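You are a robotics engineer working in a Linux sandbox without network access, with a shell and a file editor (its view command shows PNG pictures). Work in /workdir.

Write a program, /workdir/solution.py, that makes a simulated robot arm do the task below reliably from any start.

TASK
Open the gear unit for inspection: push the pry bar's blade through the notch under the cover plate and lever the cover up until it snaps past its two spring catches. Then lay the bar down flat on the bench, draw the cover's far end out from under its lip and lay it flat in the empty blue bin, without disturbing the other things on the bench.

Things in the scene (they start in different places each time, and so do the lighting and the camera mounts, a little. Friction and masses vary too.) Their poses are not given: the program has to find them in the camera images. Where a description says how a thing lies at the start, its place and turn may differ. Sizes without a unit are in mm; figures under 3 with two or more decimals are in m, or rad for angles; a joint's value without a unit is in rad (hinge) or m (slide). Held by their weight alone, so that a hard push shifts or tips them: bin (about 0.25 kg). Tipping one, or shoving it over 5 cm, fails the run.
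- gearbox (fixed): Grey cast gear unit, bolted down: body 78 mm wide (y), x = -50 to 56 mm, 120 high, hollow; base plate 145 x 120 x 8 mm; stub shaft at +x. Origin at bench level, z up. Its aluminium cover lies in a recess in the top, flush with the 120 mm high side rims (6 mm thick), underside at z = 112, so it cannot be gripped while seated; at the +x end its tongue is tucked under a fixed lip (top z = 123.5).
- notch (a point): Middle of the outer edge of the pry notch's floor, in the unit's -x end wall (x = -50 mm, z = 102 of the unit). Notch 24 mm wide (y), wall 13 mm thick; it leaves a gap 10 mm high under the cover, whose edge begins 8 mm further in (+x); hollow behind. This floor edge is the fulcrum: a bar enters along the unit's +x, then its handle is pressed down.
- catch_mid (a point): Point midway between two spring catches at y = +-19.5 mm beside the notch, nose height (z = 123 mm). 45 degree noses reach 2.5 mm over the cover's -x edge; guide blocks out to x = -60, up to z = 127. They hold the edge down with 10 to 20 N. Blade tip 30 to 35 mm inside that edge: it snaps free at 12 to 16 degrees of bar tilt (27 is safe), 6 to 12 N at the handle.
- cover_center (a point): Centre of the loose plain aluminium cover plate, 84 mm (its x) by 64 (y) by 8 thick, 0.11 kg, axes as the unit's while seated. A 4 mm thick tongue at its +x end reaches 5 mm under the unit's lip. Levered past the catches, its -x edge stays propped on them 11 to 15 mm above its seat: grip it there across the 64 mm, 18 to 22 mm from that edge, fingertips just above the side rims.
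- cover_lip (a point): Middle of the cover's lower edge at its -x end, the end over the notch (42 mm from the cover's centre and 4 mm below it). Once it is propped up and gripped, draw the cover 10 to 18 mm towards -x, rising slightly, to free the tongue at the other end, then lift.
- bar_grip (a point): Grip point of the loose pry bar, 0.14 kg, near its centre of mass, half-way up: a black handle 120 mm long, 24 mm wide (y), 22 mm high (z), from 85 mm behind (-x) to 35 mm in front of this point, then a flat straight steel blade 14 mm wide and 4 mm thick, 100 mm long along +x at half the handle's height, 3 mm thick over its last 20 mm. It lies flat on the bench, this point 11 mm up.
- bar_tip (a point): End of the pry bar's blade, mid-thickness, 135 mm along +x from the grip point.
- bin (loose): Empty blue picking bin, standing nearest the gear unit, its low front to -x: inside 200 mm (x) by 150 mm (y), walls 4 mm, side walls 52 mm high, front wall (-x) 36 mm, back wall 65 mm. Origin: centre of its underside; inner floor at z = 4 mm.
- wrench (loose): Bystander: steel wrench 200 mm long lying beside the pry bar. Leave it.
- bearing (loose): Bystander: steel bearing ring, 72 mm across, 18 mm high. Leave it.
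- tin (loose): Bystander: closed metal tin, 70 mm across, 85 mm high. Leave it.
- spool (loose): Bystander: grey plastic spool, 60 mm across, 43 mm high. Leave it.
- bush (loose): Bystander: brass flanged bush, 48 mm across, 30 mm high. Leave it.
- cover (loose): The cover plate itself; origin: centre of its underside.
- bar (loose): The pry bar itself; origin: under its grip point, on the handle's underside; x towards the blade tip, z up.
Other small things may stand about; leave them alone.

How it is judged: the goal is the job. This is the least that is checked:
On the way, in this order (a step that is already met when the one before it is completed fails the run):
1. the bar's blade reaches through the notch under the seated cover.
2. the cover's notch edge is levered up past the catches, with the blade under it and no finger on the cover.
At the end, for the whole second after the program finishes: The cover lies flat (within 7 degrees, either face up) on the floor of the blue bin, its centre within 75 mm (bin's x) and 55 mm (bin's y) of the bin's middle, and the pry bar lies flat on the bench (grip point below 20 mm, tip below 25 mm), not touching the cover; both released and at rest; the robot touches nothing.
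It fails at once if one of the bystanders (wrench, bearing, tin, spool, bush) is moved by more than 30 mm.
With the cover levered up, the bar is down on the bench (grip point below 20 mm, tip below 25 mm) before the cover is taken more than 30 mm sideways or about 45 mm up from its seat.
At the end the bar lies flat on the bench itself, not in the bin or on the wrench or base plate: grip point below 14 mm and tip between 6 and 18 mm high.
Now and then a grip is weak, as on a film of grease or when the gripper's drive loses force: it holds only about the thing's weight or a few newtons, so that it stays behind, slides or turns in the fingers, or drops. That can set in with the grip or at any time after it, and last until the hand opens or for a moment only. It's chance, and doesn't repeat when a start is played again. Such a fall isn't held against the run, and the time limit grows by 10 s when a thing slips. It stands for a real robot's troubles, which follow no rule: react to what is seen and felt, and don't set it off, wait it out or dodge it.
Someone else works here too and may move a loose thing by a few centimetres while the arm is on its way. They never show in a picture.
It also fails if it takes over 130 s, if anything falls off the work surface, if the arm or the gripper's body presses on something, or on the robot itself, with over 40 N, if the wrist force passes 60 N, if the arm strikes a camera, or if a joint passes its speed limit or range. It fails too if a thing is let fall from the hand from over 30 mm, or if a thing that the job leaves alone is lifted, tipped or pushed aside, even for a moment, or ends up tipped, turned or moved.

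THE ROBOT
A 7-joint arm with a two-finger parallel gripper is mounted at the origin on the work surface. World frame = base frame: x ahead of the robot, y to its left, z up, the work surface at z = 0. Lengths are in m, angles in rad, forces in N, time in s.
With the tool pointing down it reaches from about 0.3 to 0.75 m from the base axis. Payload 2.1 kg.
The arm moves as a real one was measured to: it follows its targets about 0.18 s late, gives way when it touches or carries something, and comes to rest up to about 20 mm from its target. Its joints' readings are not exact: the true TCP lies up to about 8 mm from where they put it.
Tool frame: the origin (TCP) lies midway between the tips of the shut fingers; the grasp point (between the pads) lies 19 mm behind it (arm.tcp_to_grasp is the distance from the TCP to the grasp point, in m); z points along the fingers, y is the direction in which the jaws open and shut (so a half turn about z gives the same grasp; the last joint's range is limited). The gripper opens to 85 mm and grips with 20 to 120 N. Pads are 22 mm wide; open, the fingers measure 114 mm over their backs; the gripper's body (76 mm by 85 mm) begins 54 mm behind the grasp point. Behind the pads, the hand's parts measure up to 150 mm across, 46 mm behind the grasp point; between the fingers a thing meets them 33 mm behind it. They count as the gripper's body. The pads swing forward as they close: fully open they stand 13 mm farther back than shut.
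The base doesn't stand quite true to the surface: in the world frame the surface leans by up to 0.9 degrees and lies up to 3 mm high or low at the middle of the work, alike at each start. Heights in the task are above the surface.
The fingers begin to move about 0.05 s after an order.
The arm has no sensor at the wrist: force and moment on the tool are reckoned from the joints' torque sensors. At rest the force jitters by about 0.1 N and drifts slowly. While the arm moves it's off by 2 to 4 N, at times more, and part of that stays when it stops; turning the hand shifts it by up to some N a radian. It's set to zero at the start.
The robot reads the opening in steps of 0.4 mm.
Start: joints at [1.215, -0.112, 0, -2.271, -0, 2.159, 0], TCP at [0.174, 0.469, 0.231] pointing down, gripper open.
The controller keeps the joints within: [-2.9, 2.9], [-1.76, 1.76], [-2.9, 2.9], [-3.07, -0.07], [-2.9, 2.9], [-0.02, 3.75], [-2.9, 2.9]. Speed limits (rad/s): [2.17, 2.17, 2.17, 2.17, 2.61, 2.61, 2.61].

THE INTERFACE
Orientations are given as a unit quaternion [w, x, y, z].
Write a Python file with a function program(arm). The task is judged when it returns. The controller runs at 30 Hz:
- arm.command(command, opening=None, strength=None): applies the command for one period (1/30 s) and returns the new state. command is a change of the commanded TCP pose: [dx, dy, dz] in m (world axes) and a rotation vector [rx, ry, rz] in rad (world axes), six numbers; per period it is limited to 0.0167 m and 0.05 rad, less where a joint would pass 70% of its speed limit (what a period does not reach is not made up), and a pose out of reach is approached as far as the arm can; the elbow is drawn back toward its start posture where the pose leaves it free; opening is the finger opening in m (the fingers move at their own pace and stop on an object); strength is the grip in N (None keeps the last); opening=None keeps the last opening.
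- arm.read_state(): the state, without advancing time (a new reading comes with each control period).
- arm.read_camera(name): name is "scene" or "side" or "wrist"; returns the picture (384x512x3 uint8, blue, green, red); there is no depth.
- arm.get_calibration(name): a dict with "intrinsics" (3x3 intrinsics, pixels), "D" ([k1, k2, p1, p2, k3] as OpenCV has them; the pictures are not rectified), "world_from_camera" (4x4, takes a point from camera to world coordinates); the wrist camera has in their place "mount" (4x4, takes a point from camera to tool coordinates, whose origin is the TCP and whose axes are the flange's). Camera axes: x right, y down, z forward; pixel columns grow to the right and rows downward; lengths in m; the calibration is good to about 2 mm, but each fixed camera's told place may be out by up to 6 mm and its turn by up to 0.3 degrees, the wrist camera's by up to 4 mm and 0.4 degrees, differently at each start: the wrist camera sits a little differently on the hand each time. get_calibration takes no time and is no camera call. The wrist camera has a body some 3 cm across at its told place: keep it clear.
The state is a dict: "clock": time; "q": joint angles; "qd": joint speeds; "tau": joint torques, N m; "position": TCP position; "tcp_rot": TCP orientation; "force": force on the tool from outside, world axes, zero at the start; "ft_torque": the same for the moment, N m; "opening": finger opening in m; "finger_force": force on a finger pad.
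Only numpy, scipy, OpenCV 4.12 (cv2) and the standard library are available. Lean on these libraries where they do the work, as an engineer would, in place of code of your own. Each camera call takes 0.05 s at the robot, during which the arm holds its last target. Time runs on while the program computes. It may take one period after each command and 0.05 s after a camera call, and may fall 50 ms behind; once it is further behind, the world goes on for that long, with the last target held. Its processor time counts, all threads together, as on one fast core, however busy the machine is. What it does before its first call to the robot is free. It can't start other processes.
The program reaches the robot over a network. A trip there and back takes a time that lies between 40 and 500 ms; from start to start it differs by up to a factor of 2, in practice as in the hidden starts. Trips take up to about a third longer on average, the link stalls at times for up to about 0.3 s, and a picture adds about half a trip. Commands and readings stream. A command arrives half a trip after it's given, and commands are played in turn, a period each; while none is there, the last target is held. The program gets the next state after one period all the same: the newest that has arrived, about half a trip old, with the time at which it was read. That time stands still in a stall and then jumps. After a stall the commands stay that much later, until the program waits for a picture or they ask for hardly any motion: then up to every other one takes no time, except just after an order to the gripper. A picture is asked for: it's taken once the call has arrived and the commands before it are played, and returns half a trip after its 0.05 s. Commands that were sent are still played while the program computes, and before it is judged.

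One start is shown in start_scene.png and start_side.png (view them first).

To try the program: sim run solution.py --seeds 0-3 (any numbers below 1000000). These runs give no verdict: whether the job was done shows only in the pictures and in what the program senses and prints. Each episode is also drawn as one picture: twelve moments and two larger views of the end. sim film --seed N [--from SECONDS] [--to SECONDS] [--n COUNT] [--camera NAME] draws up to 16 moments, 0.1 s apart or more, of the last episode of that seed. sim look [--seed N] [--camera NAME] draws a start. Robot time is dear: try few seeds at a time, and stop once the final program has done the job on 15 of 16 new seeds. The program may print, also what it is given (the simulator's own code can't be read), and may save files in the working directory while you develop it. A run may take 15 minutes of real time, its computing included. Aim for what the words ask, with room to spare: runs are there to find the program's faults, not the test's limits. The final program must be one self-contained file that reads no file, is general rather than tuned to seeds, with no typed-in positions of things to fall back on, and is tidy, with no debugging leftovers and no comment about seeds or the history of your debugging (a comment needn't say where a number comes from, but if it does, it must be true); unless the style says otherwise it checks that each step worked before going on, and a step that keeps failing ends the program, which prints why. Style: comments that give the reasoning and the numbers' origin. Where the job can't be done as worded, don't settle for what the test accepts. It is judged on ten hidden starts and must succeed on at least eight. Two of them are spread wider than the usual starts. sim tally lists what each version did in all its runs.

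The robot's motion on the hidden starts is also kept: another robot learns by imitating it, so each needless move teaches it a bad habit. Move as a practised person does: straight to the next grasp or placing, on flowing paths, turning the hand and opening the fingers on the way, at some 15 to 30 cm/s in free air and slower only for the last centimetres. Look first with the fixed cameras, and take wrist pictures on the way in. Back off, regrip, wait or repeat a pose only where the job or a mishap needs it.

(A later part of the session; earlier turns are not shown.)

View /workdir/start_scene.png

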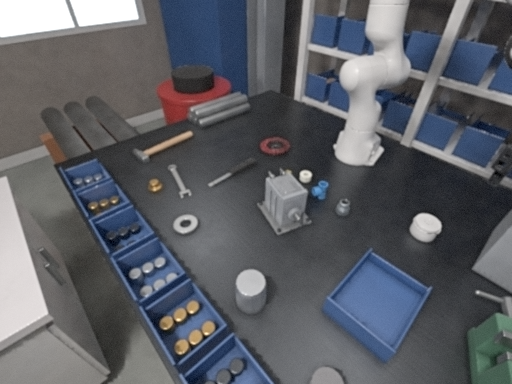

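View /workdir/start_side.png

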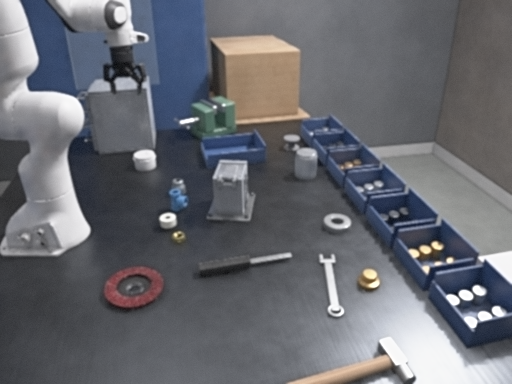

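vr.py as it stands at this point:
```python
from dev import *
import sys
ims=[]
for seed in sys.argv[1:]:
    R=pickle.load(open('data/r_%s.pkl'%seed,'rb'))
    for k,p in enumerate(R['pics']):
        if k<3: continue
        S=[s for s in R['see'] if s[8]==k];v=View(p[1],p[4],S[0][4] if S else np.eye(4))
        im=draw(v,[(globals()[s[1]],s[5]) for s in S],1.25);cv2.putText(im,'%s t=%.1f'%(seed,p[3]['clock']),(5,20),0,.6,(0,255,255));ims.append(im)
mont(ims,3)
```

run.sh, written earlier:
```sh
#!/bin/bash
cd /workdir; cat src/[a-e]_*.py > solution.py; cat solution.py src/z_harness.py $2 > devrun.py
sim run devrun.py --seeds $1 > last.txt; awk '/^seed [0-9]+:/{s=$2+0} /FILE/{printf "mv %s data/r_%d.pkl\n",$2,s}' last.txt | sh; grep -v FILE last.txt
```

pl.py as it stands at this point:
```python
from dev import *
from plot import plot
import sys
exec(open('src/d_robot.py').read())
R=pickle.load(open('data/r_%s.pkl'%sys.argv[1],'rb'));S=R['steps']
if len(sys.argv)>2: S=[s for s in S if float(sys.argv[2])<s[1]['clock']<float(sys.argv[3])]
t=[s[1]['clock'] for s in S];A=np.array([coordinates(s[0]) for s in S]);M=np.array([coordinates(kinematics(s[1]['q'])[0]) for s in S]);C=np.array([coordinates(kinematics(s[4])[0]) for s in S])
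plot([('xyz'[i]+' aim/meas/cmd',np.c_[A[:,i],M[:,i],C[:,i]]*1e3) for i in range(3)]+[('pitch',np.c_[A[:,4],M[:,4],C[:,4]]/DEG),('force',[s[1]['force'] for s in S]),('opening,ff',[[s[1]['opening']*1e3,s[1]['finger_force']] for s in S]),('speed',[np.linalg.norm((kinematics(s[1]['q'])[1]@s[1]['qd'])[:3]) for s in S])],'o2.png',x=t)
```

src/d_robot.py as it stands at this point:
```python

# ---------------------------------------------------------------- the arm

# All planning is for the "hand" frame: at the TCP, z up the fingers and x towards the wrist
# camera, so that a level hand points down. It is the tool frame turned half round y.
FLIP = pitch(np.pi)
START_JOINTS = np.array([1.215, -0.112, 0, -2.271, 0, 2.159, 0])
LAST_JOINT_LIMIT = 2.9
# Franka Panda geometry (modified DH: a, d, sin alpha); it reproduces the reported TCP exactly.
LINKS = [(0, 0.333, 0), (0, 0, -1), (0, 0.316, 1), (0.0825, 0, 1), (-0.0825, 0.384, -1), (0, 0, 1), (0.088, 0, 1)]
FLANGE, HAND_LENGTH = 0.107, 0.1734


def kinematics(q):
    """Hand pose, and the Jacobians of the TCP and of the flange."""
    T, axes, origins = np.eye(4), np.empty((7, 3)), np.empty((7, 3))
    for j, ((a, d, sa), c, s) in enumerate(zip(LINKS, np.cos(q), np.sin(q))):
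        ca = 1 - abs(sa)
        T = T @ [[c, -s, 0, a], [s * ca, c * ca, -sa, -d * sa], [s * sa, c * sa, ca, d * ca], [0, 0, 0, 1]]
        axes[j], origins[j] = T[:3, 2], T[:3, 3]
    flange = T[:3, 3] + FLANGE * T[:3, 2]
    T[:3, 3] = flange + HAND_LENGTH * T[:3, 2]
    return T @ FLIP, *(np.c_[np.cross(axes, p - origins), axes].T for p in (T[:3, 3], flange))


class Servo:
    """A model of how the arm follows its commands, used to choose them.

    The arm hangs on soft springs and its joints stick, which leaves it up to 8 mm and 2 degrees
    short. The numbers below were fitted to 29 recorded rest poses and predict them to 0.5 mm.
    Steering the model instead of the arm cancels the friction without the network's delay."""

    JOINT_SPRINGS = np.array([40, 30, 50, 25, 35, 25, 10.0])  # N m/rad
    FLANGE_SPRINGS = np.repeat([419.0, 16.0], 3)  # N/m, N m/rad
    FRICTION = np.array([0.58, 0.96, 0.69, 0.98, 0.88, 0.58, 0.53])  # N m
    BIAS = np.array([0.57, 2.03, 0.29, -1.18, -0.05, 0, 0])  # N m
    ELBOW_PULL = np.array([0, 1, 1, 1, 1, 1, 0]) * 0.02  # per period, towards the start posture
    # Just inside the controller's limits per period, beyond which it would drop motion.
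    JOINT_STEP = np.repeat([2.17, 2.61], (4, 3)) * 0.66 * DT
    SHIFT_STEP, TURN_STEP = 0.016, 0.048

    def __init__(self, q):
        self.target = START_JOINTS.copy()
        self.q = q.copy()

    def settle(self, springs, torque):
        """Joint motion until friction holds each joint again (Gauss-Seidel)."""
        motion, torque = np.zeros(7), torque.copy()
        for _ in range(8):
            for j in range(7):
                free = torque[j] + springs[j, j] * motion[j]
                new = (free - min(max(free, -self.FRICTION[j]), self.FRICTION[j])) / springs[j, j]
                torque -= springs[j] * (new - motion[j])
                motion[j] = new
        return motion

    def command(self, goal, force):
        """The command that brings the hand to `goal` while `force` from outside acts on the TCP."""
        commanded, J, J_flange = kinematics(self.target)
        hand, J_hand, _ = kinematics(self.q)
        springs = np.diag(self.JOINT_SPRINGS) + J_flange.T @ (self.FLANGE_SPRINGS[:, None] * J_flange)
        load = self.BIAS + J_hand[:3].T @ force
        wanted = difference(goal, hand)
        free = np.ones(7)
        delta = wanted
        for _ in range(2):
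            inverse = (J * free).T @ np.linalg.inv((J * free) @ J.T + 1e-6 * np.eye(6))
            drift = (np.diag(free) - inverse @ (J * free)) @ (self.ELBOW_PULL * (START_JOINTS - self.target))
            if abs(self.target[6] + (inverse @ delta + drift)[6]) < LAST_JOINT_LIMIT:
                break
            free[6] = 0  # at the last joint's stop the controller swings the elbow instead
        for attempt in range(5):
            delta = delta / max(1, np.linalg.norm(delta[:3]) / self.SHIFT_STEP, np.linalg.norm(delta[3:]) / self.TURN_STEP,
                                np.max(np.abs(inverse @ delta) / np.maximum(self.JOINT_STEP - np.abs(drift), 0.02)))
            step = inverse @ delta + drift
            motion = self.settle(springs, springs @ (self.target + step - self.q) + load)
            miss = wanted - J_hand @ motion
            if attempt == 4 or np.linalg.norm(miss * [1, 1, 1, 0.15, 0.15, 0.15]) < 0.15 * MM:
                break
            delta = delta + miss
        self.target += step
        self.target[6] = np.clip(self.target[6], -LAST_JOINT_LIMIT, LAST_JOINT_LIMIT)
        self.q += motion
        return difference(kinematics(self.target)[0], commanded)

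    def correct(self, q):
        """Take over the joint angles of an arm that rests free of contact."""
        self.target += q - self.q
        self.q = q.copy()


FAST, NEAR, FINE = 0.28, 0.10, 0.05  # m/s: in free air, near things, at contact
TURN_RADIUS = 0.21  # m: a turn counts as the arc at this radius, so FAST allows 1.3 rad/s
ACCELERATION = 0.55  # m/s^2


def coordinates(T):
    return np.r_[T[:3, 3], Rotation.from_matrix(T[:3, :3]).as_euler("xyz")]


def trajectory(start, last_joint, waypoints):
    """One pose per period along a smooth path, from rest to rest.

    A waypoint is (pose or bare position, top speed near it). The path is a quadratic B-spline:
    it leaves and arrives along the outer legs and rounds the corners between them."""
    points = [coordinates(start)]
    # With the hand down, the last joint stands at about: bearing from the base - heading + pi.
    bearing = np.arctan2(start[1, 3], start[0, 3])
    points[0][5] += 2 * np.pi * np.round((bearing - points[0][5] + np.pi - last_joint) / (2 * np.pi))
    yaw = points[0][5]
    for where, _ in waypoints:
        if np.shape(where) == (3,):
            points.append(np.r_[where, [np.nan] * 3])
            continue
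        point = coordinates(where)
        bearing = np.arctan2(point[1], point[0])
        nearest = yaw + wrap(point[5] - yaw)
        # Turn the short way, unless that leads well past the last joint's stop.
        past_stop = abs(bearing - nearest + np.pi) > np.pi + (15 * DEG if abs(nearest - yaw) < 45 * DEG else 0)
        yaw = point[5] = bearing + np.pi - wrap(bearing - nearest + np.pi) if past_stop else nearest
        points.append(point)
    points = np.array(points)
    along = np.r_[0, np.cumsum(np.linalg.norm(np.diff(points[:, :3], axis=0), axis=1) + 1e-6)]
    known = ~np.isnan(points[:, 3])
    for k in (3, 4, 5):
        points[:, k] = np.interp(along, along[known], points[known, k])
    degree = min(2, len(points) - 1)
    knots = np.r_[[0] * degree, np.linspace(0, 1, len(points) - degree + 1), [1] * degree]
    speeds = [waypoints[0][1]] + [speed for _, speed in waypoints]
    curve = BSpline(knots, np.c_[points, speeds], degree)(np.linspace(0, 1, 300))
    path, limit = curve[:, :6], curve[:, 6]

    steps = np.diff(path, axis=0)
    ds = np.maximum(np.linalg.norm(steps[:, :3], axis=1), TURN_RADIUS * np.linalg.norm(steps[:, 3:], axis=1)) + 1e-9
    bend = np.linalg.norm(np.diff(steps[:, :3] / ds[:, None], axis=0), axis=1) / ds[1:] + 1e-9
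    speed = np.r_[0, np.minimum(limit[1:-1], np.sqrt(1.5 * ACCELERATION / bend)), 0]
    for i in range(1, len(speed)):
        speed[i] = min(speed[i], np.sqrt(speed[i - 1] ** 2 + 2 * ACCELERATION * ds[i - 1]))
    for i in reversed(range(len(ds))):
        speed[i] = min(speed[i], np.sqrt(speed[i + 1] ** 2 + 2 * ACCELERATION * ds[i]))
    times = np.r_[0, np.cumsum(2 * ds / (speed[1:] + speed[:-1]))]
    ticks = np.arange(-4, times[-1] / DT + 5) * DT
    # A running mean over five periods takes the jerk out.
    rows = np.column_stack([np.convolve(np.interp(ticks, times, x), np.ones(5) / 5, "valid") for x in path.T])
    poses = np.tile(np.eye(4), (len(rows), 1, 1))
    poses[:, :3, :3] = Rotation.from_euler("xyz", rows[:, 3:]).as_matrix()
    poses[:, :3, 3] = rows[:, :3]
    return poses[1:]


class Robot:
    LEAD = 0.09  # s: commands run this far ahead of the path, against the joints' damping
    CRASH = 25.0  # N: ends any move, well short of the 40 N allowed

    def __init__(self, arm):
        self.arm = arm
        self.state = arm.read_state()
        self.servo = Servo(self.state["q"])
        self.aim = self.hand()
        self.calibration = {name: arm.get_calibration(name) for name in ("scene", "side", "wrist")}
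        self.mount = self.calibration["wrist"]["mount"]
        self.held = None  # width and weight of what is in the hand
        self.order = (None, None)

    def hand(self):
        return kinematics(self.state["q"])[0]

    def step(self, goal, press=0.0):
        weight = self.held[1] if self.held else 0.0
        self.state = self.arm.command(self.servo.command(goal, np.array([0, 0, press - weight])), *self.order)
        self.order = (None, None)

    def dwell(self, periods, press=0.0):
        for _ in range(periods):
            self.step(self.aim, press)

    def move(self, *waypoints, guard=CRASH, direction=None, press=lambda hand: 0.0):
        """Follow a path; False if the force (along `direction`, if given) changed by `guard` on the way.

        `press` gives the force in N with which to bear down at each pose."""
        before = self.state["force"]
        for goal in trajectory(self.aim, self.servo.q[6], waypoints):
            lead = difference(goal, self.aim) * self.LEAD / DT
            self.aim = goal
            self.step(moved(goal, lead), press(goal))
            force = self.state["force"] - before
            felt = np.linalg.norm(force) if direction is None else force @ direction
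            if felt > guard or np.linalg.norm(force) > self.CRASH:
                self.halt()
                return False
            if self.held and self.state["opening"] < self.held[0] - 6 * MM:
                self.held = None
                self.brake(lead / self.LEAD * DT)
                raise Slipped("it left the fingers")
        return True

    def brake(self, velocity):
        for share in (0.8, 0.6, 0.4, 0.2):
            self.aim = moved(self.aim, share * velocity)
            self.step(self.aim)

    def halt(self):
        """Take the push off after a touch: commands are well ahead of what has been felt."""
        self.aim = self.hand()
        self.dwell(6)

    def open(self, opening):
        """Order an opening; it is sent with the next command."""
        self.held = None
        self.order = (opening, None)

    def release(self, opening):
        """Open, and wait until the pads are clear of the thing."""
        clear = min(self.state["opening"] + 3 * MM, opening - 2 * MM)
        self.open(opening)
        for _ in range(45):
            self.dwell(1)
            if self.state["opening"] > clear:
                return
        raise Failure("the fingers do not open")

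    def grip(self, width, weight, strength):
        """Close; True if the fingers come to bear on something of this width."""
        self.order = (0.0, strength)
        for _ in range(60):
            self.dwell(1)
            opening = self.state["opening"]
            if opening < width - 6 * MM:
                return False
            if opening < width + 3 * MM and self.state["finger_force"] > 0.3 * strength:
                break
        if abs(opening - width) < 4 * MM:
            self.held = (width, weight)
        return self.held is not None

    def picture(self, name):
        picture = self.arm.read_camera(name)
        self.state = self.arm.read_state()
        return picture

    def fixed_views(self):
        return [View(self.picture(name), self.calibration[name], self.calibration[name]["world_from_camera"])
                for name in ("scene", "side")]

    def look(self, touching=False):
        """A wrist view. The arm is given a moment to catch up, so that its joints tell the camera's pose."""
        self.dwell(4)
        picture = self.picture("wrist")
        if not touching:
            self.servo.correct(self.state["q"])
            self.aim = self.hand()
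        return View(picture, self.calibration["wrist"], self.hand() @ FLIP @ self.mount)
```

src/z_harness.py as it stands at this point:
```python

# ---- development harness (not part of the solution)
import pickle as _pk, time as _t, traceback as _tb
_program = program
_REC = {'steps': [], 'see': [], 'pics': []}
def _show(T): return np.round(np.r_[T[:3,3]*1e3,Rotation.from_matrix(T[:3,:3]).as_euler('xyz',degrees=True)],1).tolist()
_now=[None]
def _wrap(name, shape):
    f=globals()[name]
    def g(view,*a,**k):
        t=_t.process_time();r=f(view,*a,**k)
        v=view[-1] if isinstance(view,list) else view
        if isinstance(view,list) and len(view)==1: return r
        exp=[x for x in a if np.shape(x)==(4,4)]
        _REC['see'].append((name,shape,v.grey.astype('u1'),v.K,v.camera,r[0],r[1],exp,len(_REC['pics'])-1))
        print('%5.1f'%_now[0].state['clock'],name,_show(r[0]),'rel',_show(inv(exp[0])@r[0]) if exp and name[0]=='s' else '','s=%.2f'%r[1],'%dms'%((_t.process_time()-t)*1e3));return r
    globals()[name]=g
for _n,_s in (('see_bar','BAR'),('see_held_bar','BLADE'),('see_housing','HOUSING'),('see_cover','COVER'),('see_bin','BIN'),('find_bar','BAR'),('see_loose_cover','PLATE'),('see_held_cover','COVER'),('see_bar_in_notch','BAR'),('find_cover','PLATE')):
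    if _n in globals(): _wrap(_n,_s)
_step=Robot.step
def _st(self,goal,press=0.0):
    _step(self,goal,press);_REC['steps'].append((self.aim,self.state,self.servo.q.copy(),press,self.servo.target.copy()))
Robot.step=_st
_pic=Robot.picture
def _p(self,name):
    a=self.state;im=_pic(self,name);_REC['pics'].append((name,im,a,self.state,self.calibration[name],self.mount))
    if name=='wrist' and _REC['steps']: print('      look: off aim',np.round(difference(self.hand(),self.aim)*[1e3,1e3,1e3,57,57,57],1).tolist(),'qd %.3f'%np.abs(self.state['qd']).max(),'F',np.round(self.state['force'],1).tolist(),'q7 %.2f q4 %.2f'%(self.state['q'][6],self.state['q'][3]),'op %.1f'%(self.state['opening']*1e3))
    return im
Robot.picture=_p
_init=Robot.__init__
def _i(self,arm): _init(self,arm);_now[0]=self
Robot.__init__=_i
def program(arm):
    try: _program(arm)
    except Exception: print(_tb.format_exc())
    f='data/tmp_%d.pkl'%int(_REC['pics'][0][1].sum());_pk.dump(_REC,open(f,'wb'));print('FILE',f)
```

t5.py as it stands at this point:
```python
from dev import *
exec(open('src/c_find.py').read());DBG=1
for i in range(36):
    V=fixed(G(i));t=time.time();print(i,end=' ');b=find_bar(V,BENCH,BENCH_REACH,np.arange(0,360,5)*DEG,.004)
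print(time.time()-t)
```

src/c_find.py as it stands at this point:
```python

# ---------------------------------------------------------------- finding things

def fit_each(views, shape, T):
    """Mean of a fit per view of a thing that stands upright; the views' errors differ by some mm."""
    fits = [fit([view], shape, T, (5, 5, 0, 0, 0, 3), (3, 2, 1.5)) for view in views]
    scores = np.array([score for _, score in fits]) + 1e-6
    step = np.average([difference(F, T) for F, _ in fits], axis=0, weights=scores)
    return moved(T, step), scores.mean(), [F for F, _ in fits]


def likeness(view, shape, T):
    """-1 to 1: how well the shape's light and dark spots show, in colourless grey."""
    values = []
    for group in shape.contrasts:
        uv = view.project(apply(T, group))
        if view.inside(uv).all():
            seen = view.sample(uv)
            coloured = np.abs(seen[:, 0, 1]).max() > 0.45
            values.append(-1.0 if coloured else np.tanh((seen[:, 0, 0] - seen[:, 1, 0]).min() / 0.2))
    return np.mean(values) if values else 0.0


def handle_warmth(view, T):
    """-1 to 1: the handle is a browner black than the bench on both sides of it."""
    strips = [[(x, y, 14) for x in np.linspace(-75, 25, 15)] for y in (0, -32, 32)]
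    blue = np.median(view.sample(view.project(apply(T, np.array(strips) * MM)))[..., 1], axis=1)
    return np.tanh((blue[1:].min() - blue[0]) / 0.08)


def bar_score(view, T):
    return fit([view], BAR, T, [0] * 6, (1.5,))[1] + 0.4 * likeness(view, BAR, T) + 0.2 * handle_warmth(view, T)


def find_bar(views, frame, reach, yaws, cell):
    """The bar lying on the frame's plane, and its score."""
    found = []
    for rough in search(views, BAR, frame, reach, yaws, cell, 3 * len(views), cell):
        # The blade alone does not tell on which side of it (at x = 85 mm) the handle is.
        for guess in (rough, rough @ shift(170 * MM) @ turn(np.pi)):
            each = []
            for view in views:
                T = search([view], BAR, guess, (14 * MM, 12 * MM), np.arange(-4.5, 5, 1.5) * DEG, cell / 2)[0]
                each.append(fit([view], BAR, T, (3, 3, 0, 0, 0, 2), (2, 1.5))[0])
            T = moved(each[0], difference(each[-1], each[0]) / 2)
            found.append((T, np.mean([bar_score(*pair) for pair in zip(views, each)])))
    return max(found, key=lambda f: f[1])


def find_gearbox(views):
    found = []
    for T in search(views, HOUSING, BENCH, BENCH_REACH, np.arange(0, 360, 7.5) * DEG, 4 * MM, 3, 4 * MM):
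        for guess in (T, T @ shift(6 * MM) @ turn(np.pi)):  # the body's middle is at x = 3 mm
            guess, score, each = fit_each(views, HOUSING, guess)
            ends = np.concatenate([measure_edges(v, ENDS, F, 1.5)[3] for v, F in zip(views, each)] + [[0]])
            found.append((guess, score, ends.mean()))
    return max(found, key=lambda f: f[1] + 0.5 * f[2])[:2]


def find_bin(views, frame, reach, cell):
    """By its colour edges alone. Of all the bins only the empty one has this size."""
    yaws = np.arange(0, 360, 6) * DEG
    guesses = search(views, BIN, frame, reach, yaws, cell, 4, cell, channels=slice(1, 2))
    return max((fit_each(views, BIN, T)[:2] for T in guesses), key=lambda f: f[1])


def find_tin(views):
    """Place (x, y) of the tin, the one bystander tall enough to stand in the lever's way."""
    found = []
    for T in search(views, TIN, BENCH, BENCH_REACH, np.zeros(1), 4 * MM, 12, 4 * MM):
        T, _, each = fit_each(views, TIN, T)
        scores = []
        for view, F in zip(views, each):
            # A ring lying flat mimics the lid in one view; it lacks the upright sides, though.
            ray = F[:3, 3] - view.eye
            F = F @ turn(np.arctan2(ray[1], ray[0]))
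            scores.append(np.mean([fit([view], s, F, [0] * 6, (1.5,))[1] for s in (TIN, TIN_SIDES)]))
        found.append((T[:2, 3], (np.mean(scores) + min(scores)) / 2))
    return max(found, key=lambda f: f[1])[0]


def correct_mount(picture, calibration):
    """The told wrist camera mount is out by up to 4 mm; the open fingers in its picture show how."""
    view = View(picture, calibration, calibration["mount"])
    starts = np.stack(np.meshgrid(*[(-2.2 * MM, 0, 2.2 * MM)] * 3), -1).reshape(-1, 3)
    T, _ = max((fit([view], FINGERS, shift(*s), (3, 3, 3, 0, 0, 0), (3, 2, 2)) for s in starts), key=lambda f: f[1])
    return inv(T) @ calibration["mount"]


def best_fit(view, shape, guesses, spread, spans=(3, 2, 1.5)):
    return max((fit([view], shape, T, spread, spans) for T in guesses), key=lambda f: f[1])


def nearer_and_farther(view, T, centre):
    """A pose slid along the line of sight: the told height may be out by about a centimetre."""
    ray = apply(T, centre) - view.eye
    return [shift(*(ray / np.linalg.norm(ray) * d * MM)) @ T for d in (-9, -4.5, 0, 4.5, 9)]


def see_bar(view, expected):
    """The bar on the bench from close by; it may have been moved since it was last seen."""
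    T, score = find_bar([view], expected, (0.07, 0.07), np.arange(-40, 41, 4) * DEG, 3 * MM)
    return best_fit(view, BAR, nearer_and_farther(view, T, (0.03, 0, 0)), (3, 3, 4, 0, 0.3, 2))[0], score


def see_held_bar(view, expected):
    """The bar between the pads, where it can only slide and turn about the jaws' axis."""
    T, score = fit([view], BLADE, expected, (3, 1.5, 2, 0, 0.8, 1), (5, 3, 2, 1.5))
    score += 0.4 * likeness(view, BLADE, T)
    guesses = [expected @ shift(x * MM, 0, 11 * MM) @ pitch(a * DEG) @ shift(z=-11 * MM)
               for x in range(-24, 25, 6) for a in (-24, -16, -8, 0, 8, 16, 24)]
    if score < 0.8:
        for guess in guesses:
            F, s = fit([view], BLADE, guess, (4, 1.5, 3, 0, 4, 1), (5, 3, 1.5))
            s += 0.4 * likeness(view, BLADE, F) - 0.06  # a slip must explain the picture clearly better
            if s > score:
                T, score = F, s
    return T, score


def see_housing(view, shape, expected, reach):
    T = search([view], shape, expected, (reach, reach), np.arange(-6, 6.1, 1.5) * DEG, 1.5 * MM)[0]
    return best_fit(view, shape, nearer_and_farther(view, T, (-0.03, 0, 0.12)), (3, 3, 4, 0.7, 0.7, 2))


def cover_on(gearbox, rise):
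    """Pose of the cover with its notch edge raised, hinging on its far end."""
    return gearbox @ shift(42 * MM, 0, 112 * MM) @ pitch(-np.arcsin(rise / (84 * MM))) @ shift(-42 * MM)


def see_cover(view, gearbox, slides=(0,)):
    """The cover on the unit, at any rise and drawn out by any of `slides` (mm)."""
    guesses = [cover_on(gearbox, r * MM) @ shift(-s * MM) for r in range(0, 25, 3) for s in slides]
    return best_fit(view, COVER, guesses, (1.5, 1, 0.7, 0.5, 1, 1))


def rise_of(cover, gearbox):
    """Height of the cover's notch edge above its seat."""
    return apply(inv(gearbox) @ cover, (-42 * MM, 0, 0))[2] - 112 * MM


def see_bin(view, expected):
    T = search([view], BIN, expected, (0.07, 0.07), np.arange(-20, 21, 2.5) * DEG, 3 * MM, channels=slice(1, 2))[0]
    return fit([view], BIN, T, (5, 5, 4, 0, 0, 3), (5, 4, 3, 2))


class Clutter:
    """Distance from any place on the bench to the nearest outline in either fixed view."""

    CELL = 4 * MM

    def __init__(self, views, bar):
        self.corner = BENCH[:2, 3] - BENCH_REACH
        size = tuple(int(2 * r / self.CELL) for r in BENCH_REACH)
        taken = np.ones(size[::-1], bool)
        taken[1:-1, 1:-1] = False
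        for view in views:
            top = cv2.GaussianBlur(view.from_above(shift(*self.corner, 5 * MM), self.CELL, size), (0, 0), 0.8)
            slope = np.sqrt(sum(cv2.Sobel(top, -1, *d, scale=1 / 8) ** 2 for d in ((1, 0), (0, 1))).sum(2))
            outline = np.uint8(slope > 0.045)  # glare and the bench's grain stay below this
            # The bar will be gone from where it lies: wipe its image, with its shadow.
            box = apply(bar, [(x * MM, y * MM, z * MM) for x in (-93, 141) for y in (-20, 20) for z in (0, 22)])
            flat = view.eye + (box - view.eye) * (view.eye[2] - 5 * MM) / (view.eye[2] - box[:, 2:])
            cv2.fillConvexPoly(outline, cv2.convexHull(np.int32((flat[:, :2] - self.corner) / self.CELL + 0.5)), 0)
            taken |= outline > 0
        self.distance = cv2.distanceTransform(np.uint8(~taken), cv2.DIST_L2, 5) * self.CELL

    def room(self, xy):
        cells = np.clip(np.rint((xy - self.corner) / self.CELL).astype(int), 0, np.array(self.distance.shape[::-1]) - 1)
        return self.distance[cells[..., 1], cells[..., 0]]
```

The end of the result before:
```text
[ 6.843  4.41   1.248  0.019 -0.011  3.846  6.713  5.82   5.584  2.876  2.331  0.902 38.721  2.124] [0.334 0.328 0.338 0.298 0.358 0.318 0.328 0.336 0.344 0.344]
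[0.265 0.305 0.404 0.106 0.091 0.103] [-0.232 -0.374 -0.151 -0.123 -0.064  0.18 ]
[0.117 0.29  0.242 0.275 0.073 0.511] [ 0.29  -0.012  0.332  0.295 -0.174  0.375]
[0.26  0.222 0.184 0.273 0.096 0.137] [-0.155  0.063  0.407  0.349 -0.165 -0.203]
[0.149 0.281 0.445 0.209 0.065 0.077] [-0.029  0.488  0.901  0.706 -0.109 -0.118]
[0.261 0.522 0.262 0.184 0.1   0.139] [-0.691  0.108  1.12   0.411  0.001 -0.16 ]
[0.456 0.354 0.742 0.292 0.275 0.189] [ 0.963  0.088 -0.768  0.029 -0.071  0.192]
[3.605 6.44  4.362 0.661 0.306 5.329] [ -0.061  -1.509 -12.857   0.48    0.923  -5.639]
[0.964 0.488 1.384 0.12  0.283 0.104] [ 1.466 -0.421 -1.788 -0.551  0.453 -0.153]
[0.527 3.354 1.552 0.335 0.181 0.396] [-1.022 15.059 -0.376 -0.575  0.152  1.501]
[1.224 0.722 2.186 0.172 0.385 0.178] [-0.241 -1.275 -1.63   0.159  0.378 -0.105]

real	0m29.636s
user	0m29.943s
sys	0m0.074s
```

```bash
cd /workdir; python3 - <<'E'
s=open('src/d_robot.py').read()
s=s.replace('''"""Hand pose, and the Jacobians of the TCP and of the flange."""''','''"""Hand pose, and the Jacobians of the TCP, the flange, the wrist and the elbow."""''')
s=s.replace('''    return T @ FLIP, *(np.c_[np.cross(axes, p - origins), axes].T for p in (T[:3, 3], flange))''',
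'''    points = np.array([T[:3, 3], flange, origins[5], origins[3]])
    linear = np.cross(axes, points[:, None] - origins)
    return T @ FLIP, *(np.c_[v, axes].T * (np.arange(7) < n) for v, n in zip(linear, (7, 7, 5, 3)))''')
s=s.replace('''    The arm hangs on soft springs and its joints stick, which leaves it up to 8 mm and 2 degrees
    short. The numbers below were fitted to 29 recorded rest poses and predict them to 0.5 mm.
    Steering the model instead of the arm cancels the friction without the network's delay."""
''','''    The arm hangs on soft springs and its joints stick, which leaves it some 8 mm and 2 degrees
    short. With the numbers below, fitted to recorded free moves, the model follows those moves
    to about 0.5 mm. Steering the model cancels friction and lag without the network's delay."""
''')
s=s.replace('''    ELBOW_PULL =''','''    JOINT_DAMPERS = np.array([3.85, 6.7, 5.8, 5.6, 2.9, 2.3, 0.9])  # N m s/rad
    FLANGE_DAMPERS = np.repeat([38.7, 2.1], 3)  # N s/m, N m s/rad
    MASSES = (1.25, 4.4, 6.8)  # kg, lumped at the flange, the wrist and the elbow
    ELBOW_PULL =''')
a=s.index('    def command(self');b=s.index('        for attempt in range(5)')
s=s[:a]+'''    def command(self, goal, velocity, acceleration, force):
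        """The command that takes the hand through `goal` while `force` from outside acts on the TCP."""
        commanded, J, *_ = kinematics(self.target)
        hand, J_hand, *bodies = kinematics(self.q)
        delta = wanted = difference(goal, hand)
        free = np.ones(7)
        for _ in range(2):
            inverse = (J * free).T @ np.linalg.inv((J * free) @ J.T + 1e-6 * np.eye(6))
            drift = (np.diag(free) - inverse @ (J * free)) @ (self.ELBOW_PULL * (START_JOINTS - self.target))
            if abs(self.target[6] + (inverse @ wanted + drift)[6]) < LAST_JOINT_LIMIT:
                break
            free[6] = 0  # at the last joint's stop the controller swings the elbow instead
        flange = bodies[0]
        springs = np.diag(self.JOINT_SPRINGS) + flange.T @ (self.FLANGE_SPRINGS[:, None] * flange)
        dampers = np.diag(self.JOINT_DAMPERS) + flange.T @ (self.FLANGE_DAMPERS[:, None] * flange)
        inertia = sum(m * B[:3].T @ B[:3] for m, B in zip(self.MASSES, bodies))
        spread = np.linalg.pinv(J_hand)
        load = (self.BIAS + J_hand[:3].T @ force
                - dampers @ (spread @ velocity + drift / DT) - inertia @ spread @ acceleration)
'''+s[b:]
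s=s.replace('''    LEAD = 0.09  # s: commands run this far ahead of the path, against the joints' damping
''','')
a=s.index('    def step(self');b=s.index('    def halt')
s=s[:a]+'''    def step(self, velocity=np.zeros(6), acceleration=np.zeros(6), press=0.0):
        weight = self.held[1] if self.held else 0.0
        command = self.servo.command(self.aim, velocity, acceleration, np.array([0, 0, press - weight]))
        self.state = self.arm.command(command, *self.order)
        self.order = (None, None)

    def dwell(self, periods):
        for _ in range(periods):
            self.step()

    def move(self, *waypoints, guard=CRASH, direction=None, press=lambda hand: 0.0):
        """Follow a path; False if the force (along `direction`, if given) changed by `guard` on the way.

        `press` gives the force in N with which to bear down at each pose."""
        before = self.state["force"]
        poses = trajectory(self.aim, self.servo.q[6], waypoints)
        arriving = np.zeros(6)
        for self.aim, following in zip(poses, [*poses[1:], poses[-1]]):
            leaving = difference(following, self.aim) / DT
            self.step((arriving + leaving) / 2, (leaving - arriving) / DT, press(self.aim))
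            arriving = leaving
            force = self.state["force"] - before
            felt = np.linalg.norm(force) if direction is None else force @ direction
            if felt > guard or np.linalg.norm(force) > self.CRASH:
                self.halt()
                return False
            if self.held and self.state["opening"] < self.held[0] - 6 * MM:
                self.held = None
                self.brake(leaving)
                raise Slipped("it left the fingers")
        return True

    def brake(self, velocity):
        for share in np.linspace(1, 0, 8):
            self.aim = moved(self.aim, share * velocity * DT)
            self.step(share * velocity)

'''+s[b:]
s=s.replace("self.dwell(4)\n        picture","self.dwell(2)\n        picture")
s=s.replace("if abs(opening - width) < 4 * MM:\n            self.held = (width, weight)","if abs(opening - width) < 5 * MM:\n            self.held = (opening, weight)")
s=s.replace("    return poses[1:]","    return poses")
open('src/d_robot.py','w').write(s)
s=open('src/z_harness.py').read()
s=s.replace("def _st(self,goal,press=0.0):\n    _step(self,goal,press);","def _st(self,*a,**k):\n    _step(self,*a,**k);press=0;");open('src/z_harness.py','w').write(s)
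s=open('src/c_find.py').read()
s=s.replace("for guess in (rough, rough @ shift(170 * MM) @ turn(np.pi)):","for guess in [rough] + [rough @ shift(170 * MM) @ turn(np.pi)] * (len(views) > 1):");open('src/c_find.py','w').write(s)
E
./run.sh 2-3; python3 vr.py 2 3; python3 pl.py 2 5 28
```

View /workdir/o.png

View /workdir/o2.png

```text
seed 2: ran (28.96 s, 0.99 s of it while the program computed)
  peaks (forces smoothed over 0.04 s; joint_speed as a share of its limit): {'wrist_N': 13.72, 'joint_speed': 0.54}; upsets: ['bar was moved 19 mm at 5.0 s']
  printed:
      1.1 find_bar [630.7, -215.0, -0.0, 0.0, -0.0, 65.5] rel  s=1.13 435ms
    plan 0.012 18.0 0.0 0.2937796907120497
          look: off aim [1.3, 0.3, -1.7, -0.1, 0.1, 0.0] qd 0.091 F [-1.4, 0.5, 1.3] q7 1.21 q4 -1.72 op 45.9
      6.2 see_bar [646.9, -235.2, 0.3, -0.0, -0.0, 65.6] rel [-11.7, -23.1, 0.3, -0.0, -0.0, 0.1] s=1.20 54ms
    grip True
          look: off aim [-2.4, -0.0, 0.7, 0.1, 0.0, -0.0] qd 0.002 F [-0.4, -1.2, -2.6] q7 1.18 q4 -2.26 op 21.5
     10.2 see_held_bar [498.9, -150.4, 144.6, 0.0, -0.4, 73.9] rel [0.7, 0.0, 1.0, -0.0, -0.3, 0.1] s=1.12 7ms
     10.2 see_housing [554.5, 15.0, 1.1, -0.2, 0.1, 71.9] rel [-8.6, -5.0, 1.1, -0.2, 0.1, -2.0] s=0.65 18ms
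    inserted True
          look: off aim [-0.9, -1.5, -2.0, -0.2, -0.0, 0.0] qd 0.004 F [-1.5, 0.4, -2.9] q7 0.79 q4 -2.22 op 21.5
     13.8 see_housing [553.1, 17.4, 1.7, 0.0, 0.1, 72.2] rel [1.8, 2.0, 0.6, 0.2, -0.0, 0.3] s=0.60 11ms
     13.8 see_cover [553.2, 17.5, 118.1, 0.0, 6.1, 72.2] rel [-0.1, -0.0, 116.4, 0.0, 6.0, 0.0] s=0.65 11ms
     13.8 see_held_bar [506.4, -130.4, 53.6, -0.3, -21.9, 72.0] rel [-19.0, -0.1, 0.5, -0.0, -1.2, 0.0] s=1.03 109ms
    rise 0.008717299858906347
          look: off aim [1.1, -0.6, 1.2, -0.1, -0.0, 0.2] qd 0.006 F [-1.7, -0.1, 0.0] q7 1.30 q4 -2.02 op 45.9
     17.1 see_bar [560.4, -228.8, 0.9, 0.0, -0.1, 56.8] rel [-0.6, -1.4, 0.6, 0.0, -0.1, -0.0] s=1.25 55ms
          look: off aim [-0.6, -1.3, 1.9, -0.2, -0.1, -0.0] qd 0.034 F [-1.0, -1.5, -0.0] q7 1.90 q4 -2.18 op 69.9
     19.8 see_housing [556.0, 16.5, 3.4, -0.7, 0.1, 72.0] rel [1.8, -1.0, 2.2, -0.5, -0.0, 0.1] s=0.69 19ms
     19.8 see_cover [554.7, 17.5, 118.2, -0.7, 4.0, 71.9] rel [0.3, 0.2, 114.8, -0.0, 3.9, -0.1] s=0.74 11ms
    rise 0.005703128502404717
    grip True
          look: off aim [0.3, -1.2, 0.1, 0.0, 0.1, -0.1] qd 0.042 F [-1.1, -0.7, -0.8] q7 2.18 q4 -2.53 op 61.0
     24.3 see_bin [385.3, 291.5, -0.2, 0.0, -0.0, -5.6] rel [7.3, -3.2, -0.2, 0.0, -0.0, -0.2] s=0.63 7ms
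          look: off aim [1.4, 0.6, -0.2, 0.0, 0.1, 0.1] qd 0.030 F [-2.6, -0.6, -0.8] q7 2.18 q4 -2.53 op 78.1
seed 3: ran (30.47 s, 0.93 s of it while the program computed)
  peaks (forces smoothed over 0.04 s; joint_speed as a share of its limit): {'wrist_N': 13.98, 'joint_speed': 0.51}; upsets: ['bar was moved 25 mm at 5.0 s']
  printed:
      1.4 find_bar [545.6, -282.9, 0.0, -0.0, -0.0, -161.0] rel  s=1.07 429ms
    plan 0.012 18.0 0.0 0.17219355390077948
          look: off aim [1.0, 1.7, -0.6, 0.2, 0.0, -0.0] qd 0.027 F [-0.1, -1.0, 0.7] q7 -0.76 q4 -1.72 op 45.9
      6.5 see_bar [533.5, -267.8, 3.2, -0.0, 0.0, -161.7] rel [6.5, -18.2, 3.2, -0.0, 0.0, -0.7] s=1.10 55ms
    grip True
          look: off aim [-0.2, -0.8, -0.9, 0.1, 0.2, -0.1] qd 0.018 F [-0.8, -2.7, -2.9] q7 0.96 q4 -1.92 op 21.1
     11.0 see_held_bar [573.5, -126.3, 142.2, 0.1, -0.2, 95.3] rel [-0.6, 0.3, 0.0, 0.0, 0.0, 0.2] s=1.13 4ms
     11.0 see_housing [557.4, 53.8, 1.9, 0.2, -0.1, 93.8] rel [-3.6, 0.4, 1.9, 0.2, -0.1, -1.4] s=0.70 16ms
    inserted True
          look: off aim [-1.4, -2.7, -1.2, -0.2, -0.1, 0.2] qd 0.002 F [-2.7, -2.2, -3.4] q7 0.77 q4 -1.86 op 21.1
     14.6 see_housing [556.6, 54.2, 1.7, 0.3, 0.2, 93.4] rel [0.4, 0.8, -0.2, 0.1, 0.4, -0.5] s=0.71 17ms
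     14.6 see_cover [557.1, 54.9, 118.1, 0.3, 6.3, 93.2] rel [0.2, 0.1, 116.4, 0.0, 6.1, -0.2] s=0.63 11ms
     14.6 see_held_bar [566.1, -93.4, 56.7, 0.1, -21.8, 94.1] rel [-11.8, -0.0, 0.2, -0.0, -0.9, 0.2] s=1.00 104ms
    rise 0.00887513612021272
          look: off aim [0.4, -1.0, 2.4, -0.1, -0.2, 0.1] qd 0.001 F [-0.3, -1.8, -0.1] q7 0.49 q4 -2.28 op 45.9
     18.5 see_bar [423.5, -217.6, 3.2, 0.0, 0.0, 109.0] rel [-2.9, 0.2, -0.0, 0.0, 0.0, 0.2] s=1.09 53ms
          look: off aim [-1.6, -2.0, 1.9, -0.3, 0.0, -0.1] qd 0.045 F [-0.7, -2.8, -1.0] q7 1.59 q4 -2.13 op 68.8
     21.5 see_housing [559.9, 52.7, 5.2, -0.1, 0.0, 93.2] rel [-1.2, -2.4, 3.3, -0.4, 0.2, -0.7] s=0.52 15ms
     21.5 see_cover [559.5, 53.0, 120.1, -0.1, 4.1, 92.9] rel [0.2, 0.1, 114.9, -0.0, 4.1, -0.2] s=0.73 15ms
    rise 0.005937989998569856
    grip True
          look: off aim [0.8, -0.3, -1.5, 0.1, 0.1, 0.1] qd 0.012 F [-1.4, -2.1, -2.3] q7 1.91 q4 -1.85 op 60.7
     25.8 see_bin [605.9, 254.2, -2.2, -0.0, 0.0, -0.5] rel [8.0, -5.2, -2.2, -0.0, 0.0, -0.6] s=0.65 8ms
          look: off aim [0.1, 0.5, -0.6, 0.0, 0.0, 0.1] qd 0.007 F [-0.9, -1.5, -2.8] q7 1.89 q4 -1.85 op 78.1
seed 2 drawn, picture: /workdir/pics/film_53_2.png
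seed 3 drawn, picture: /workdir/pics/film_53_3.png
2 run
```

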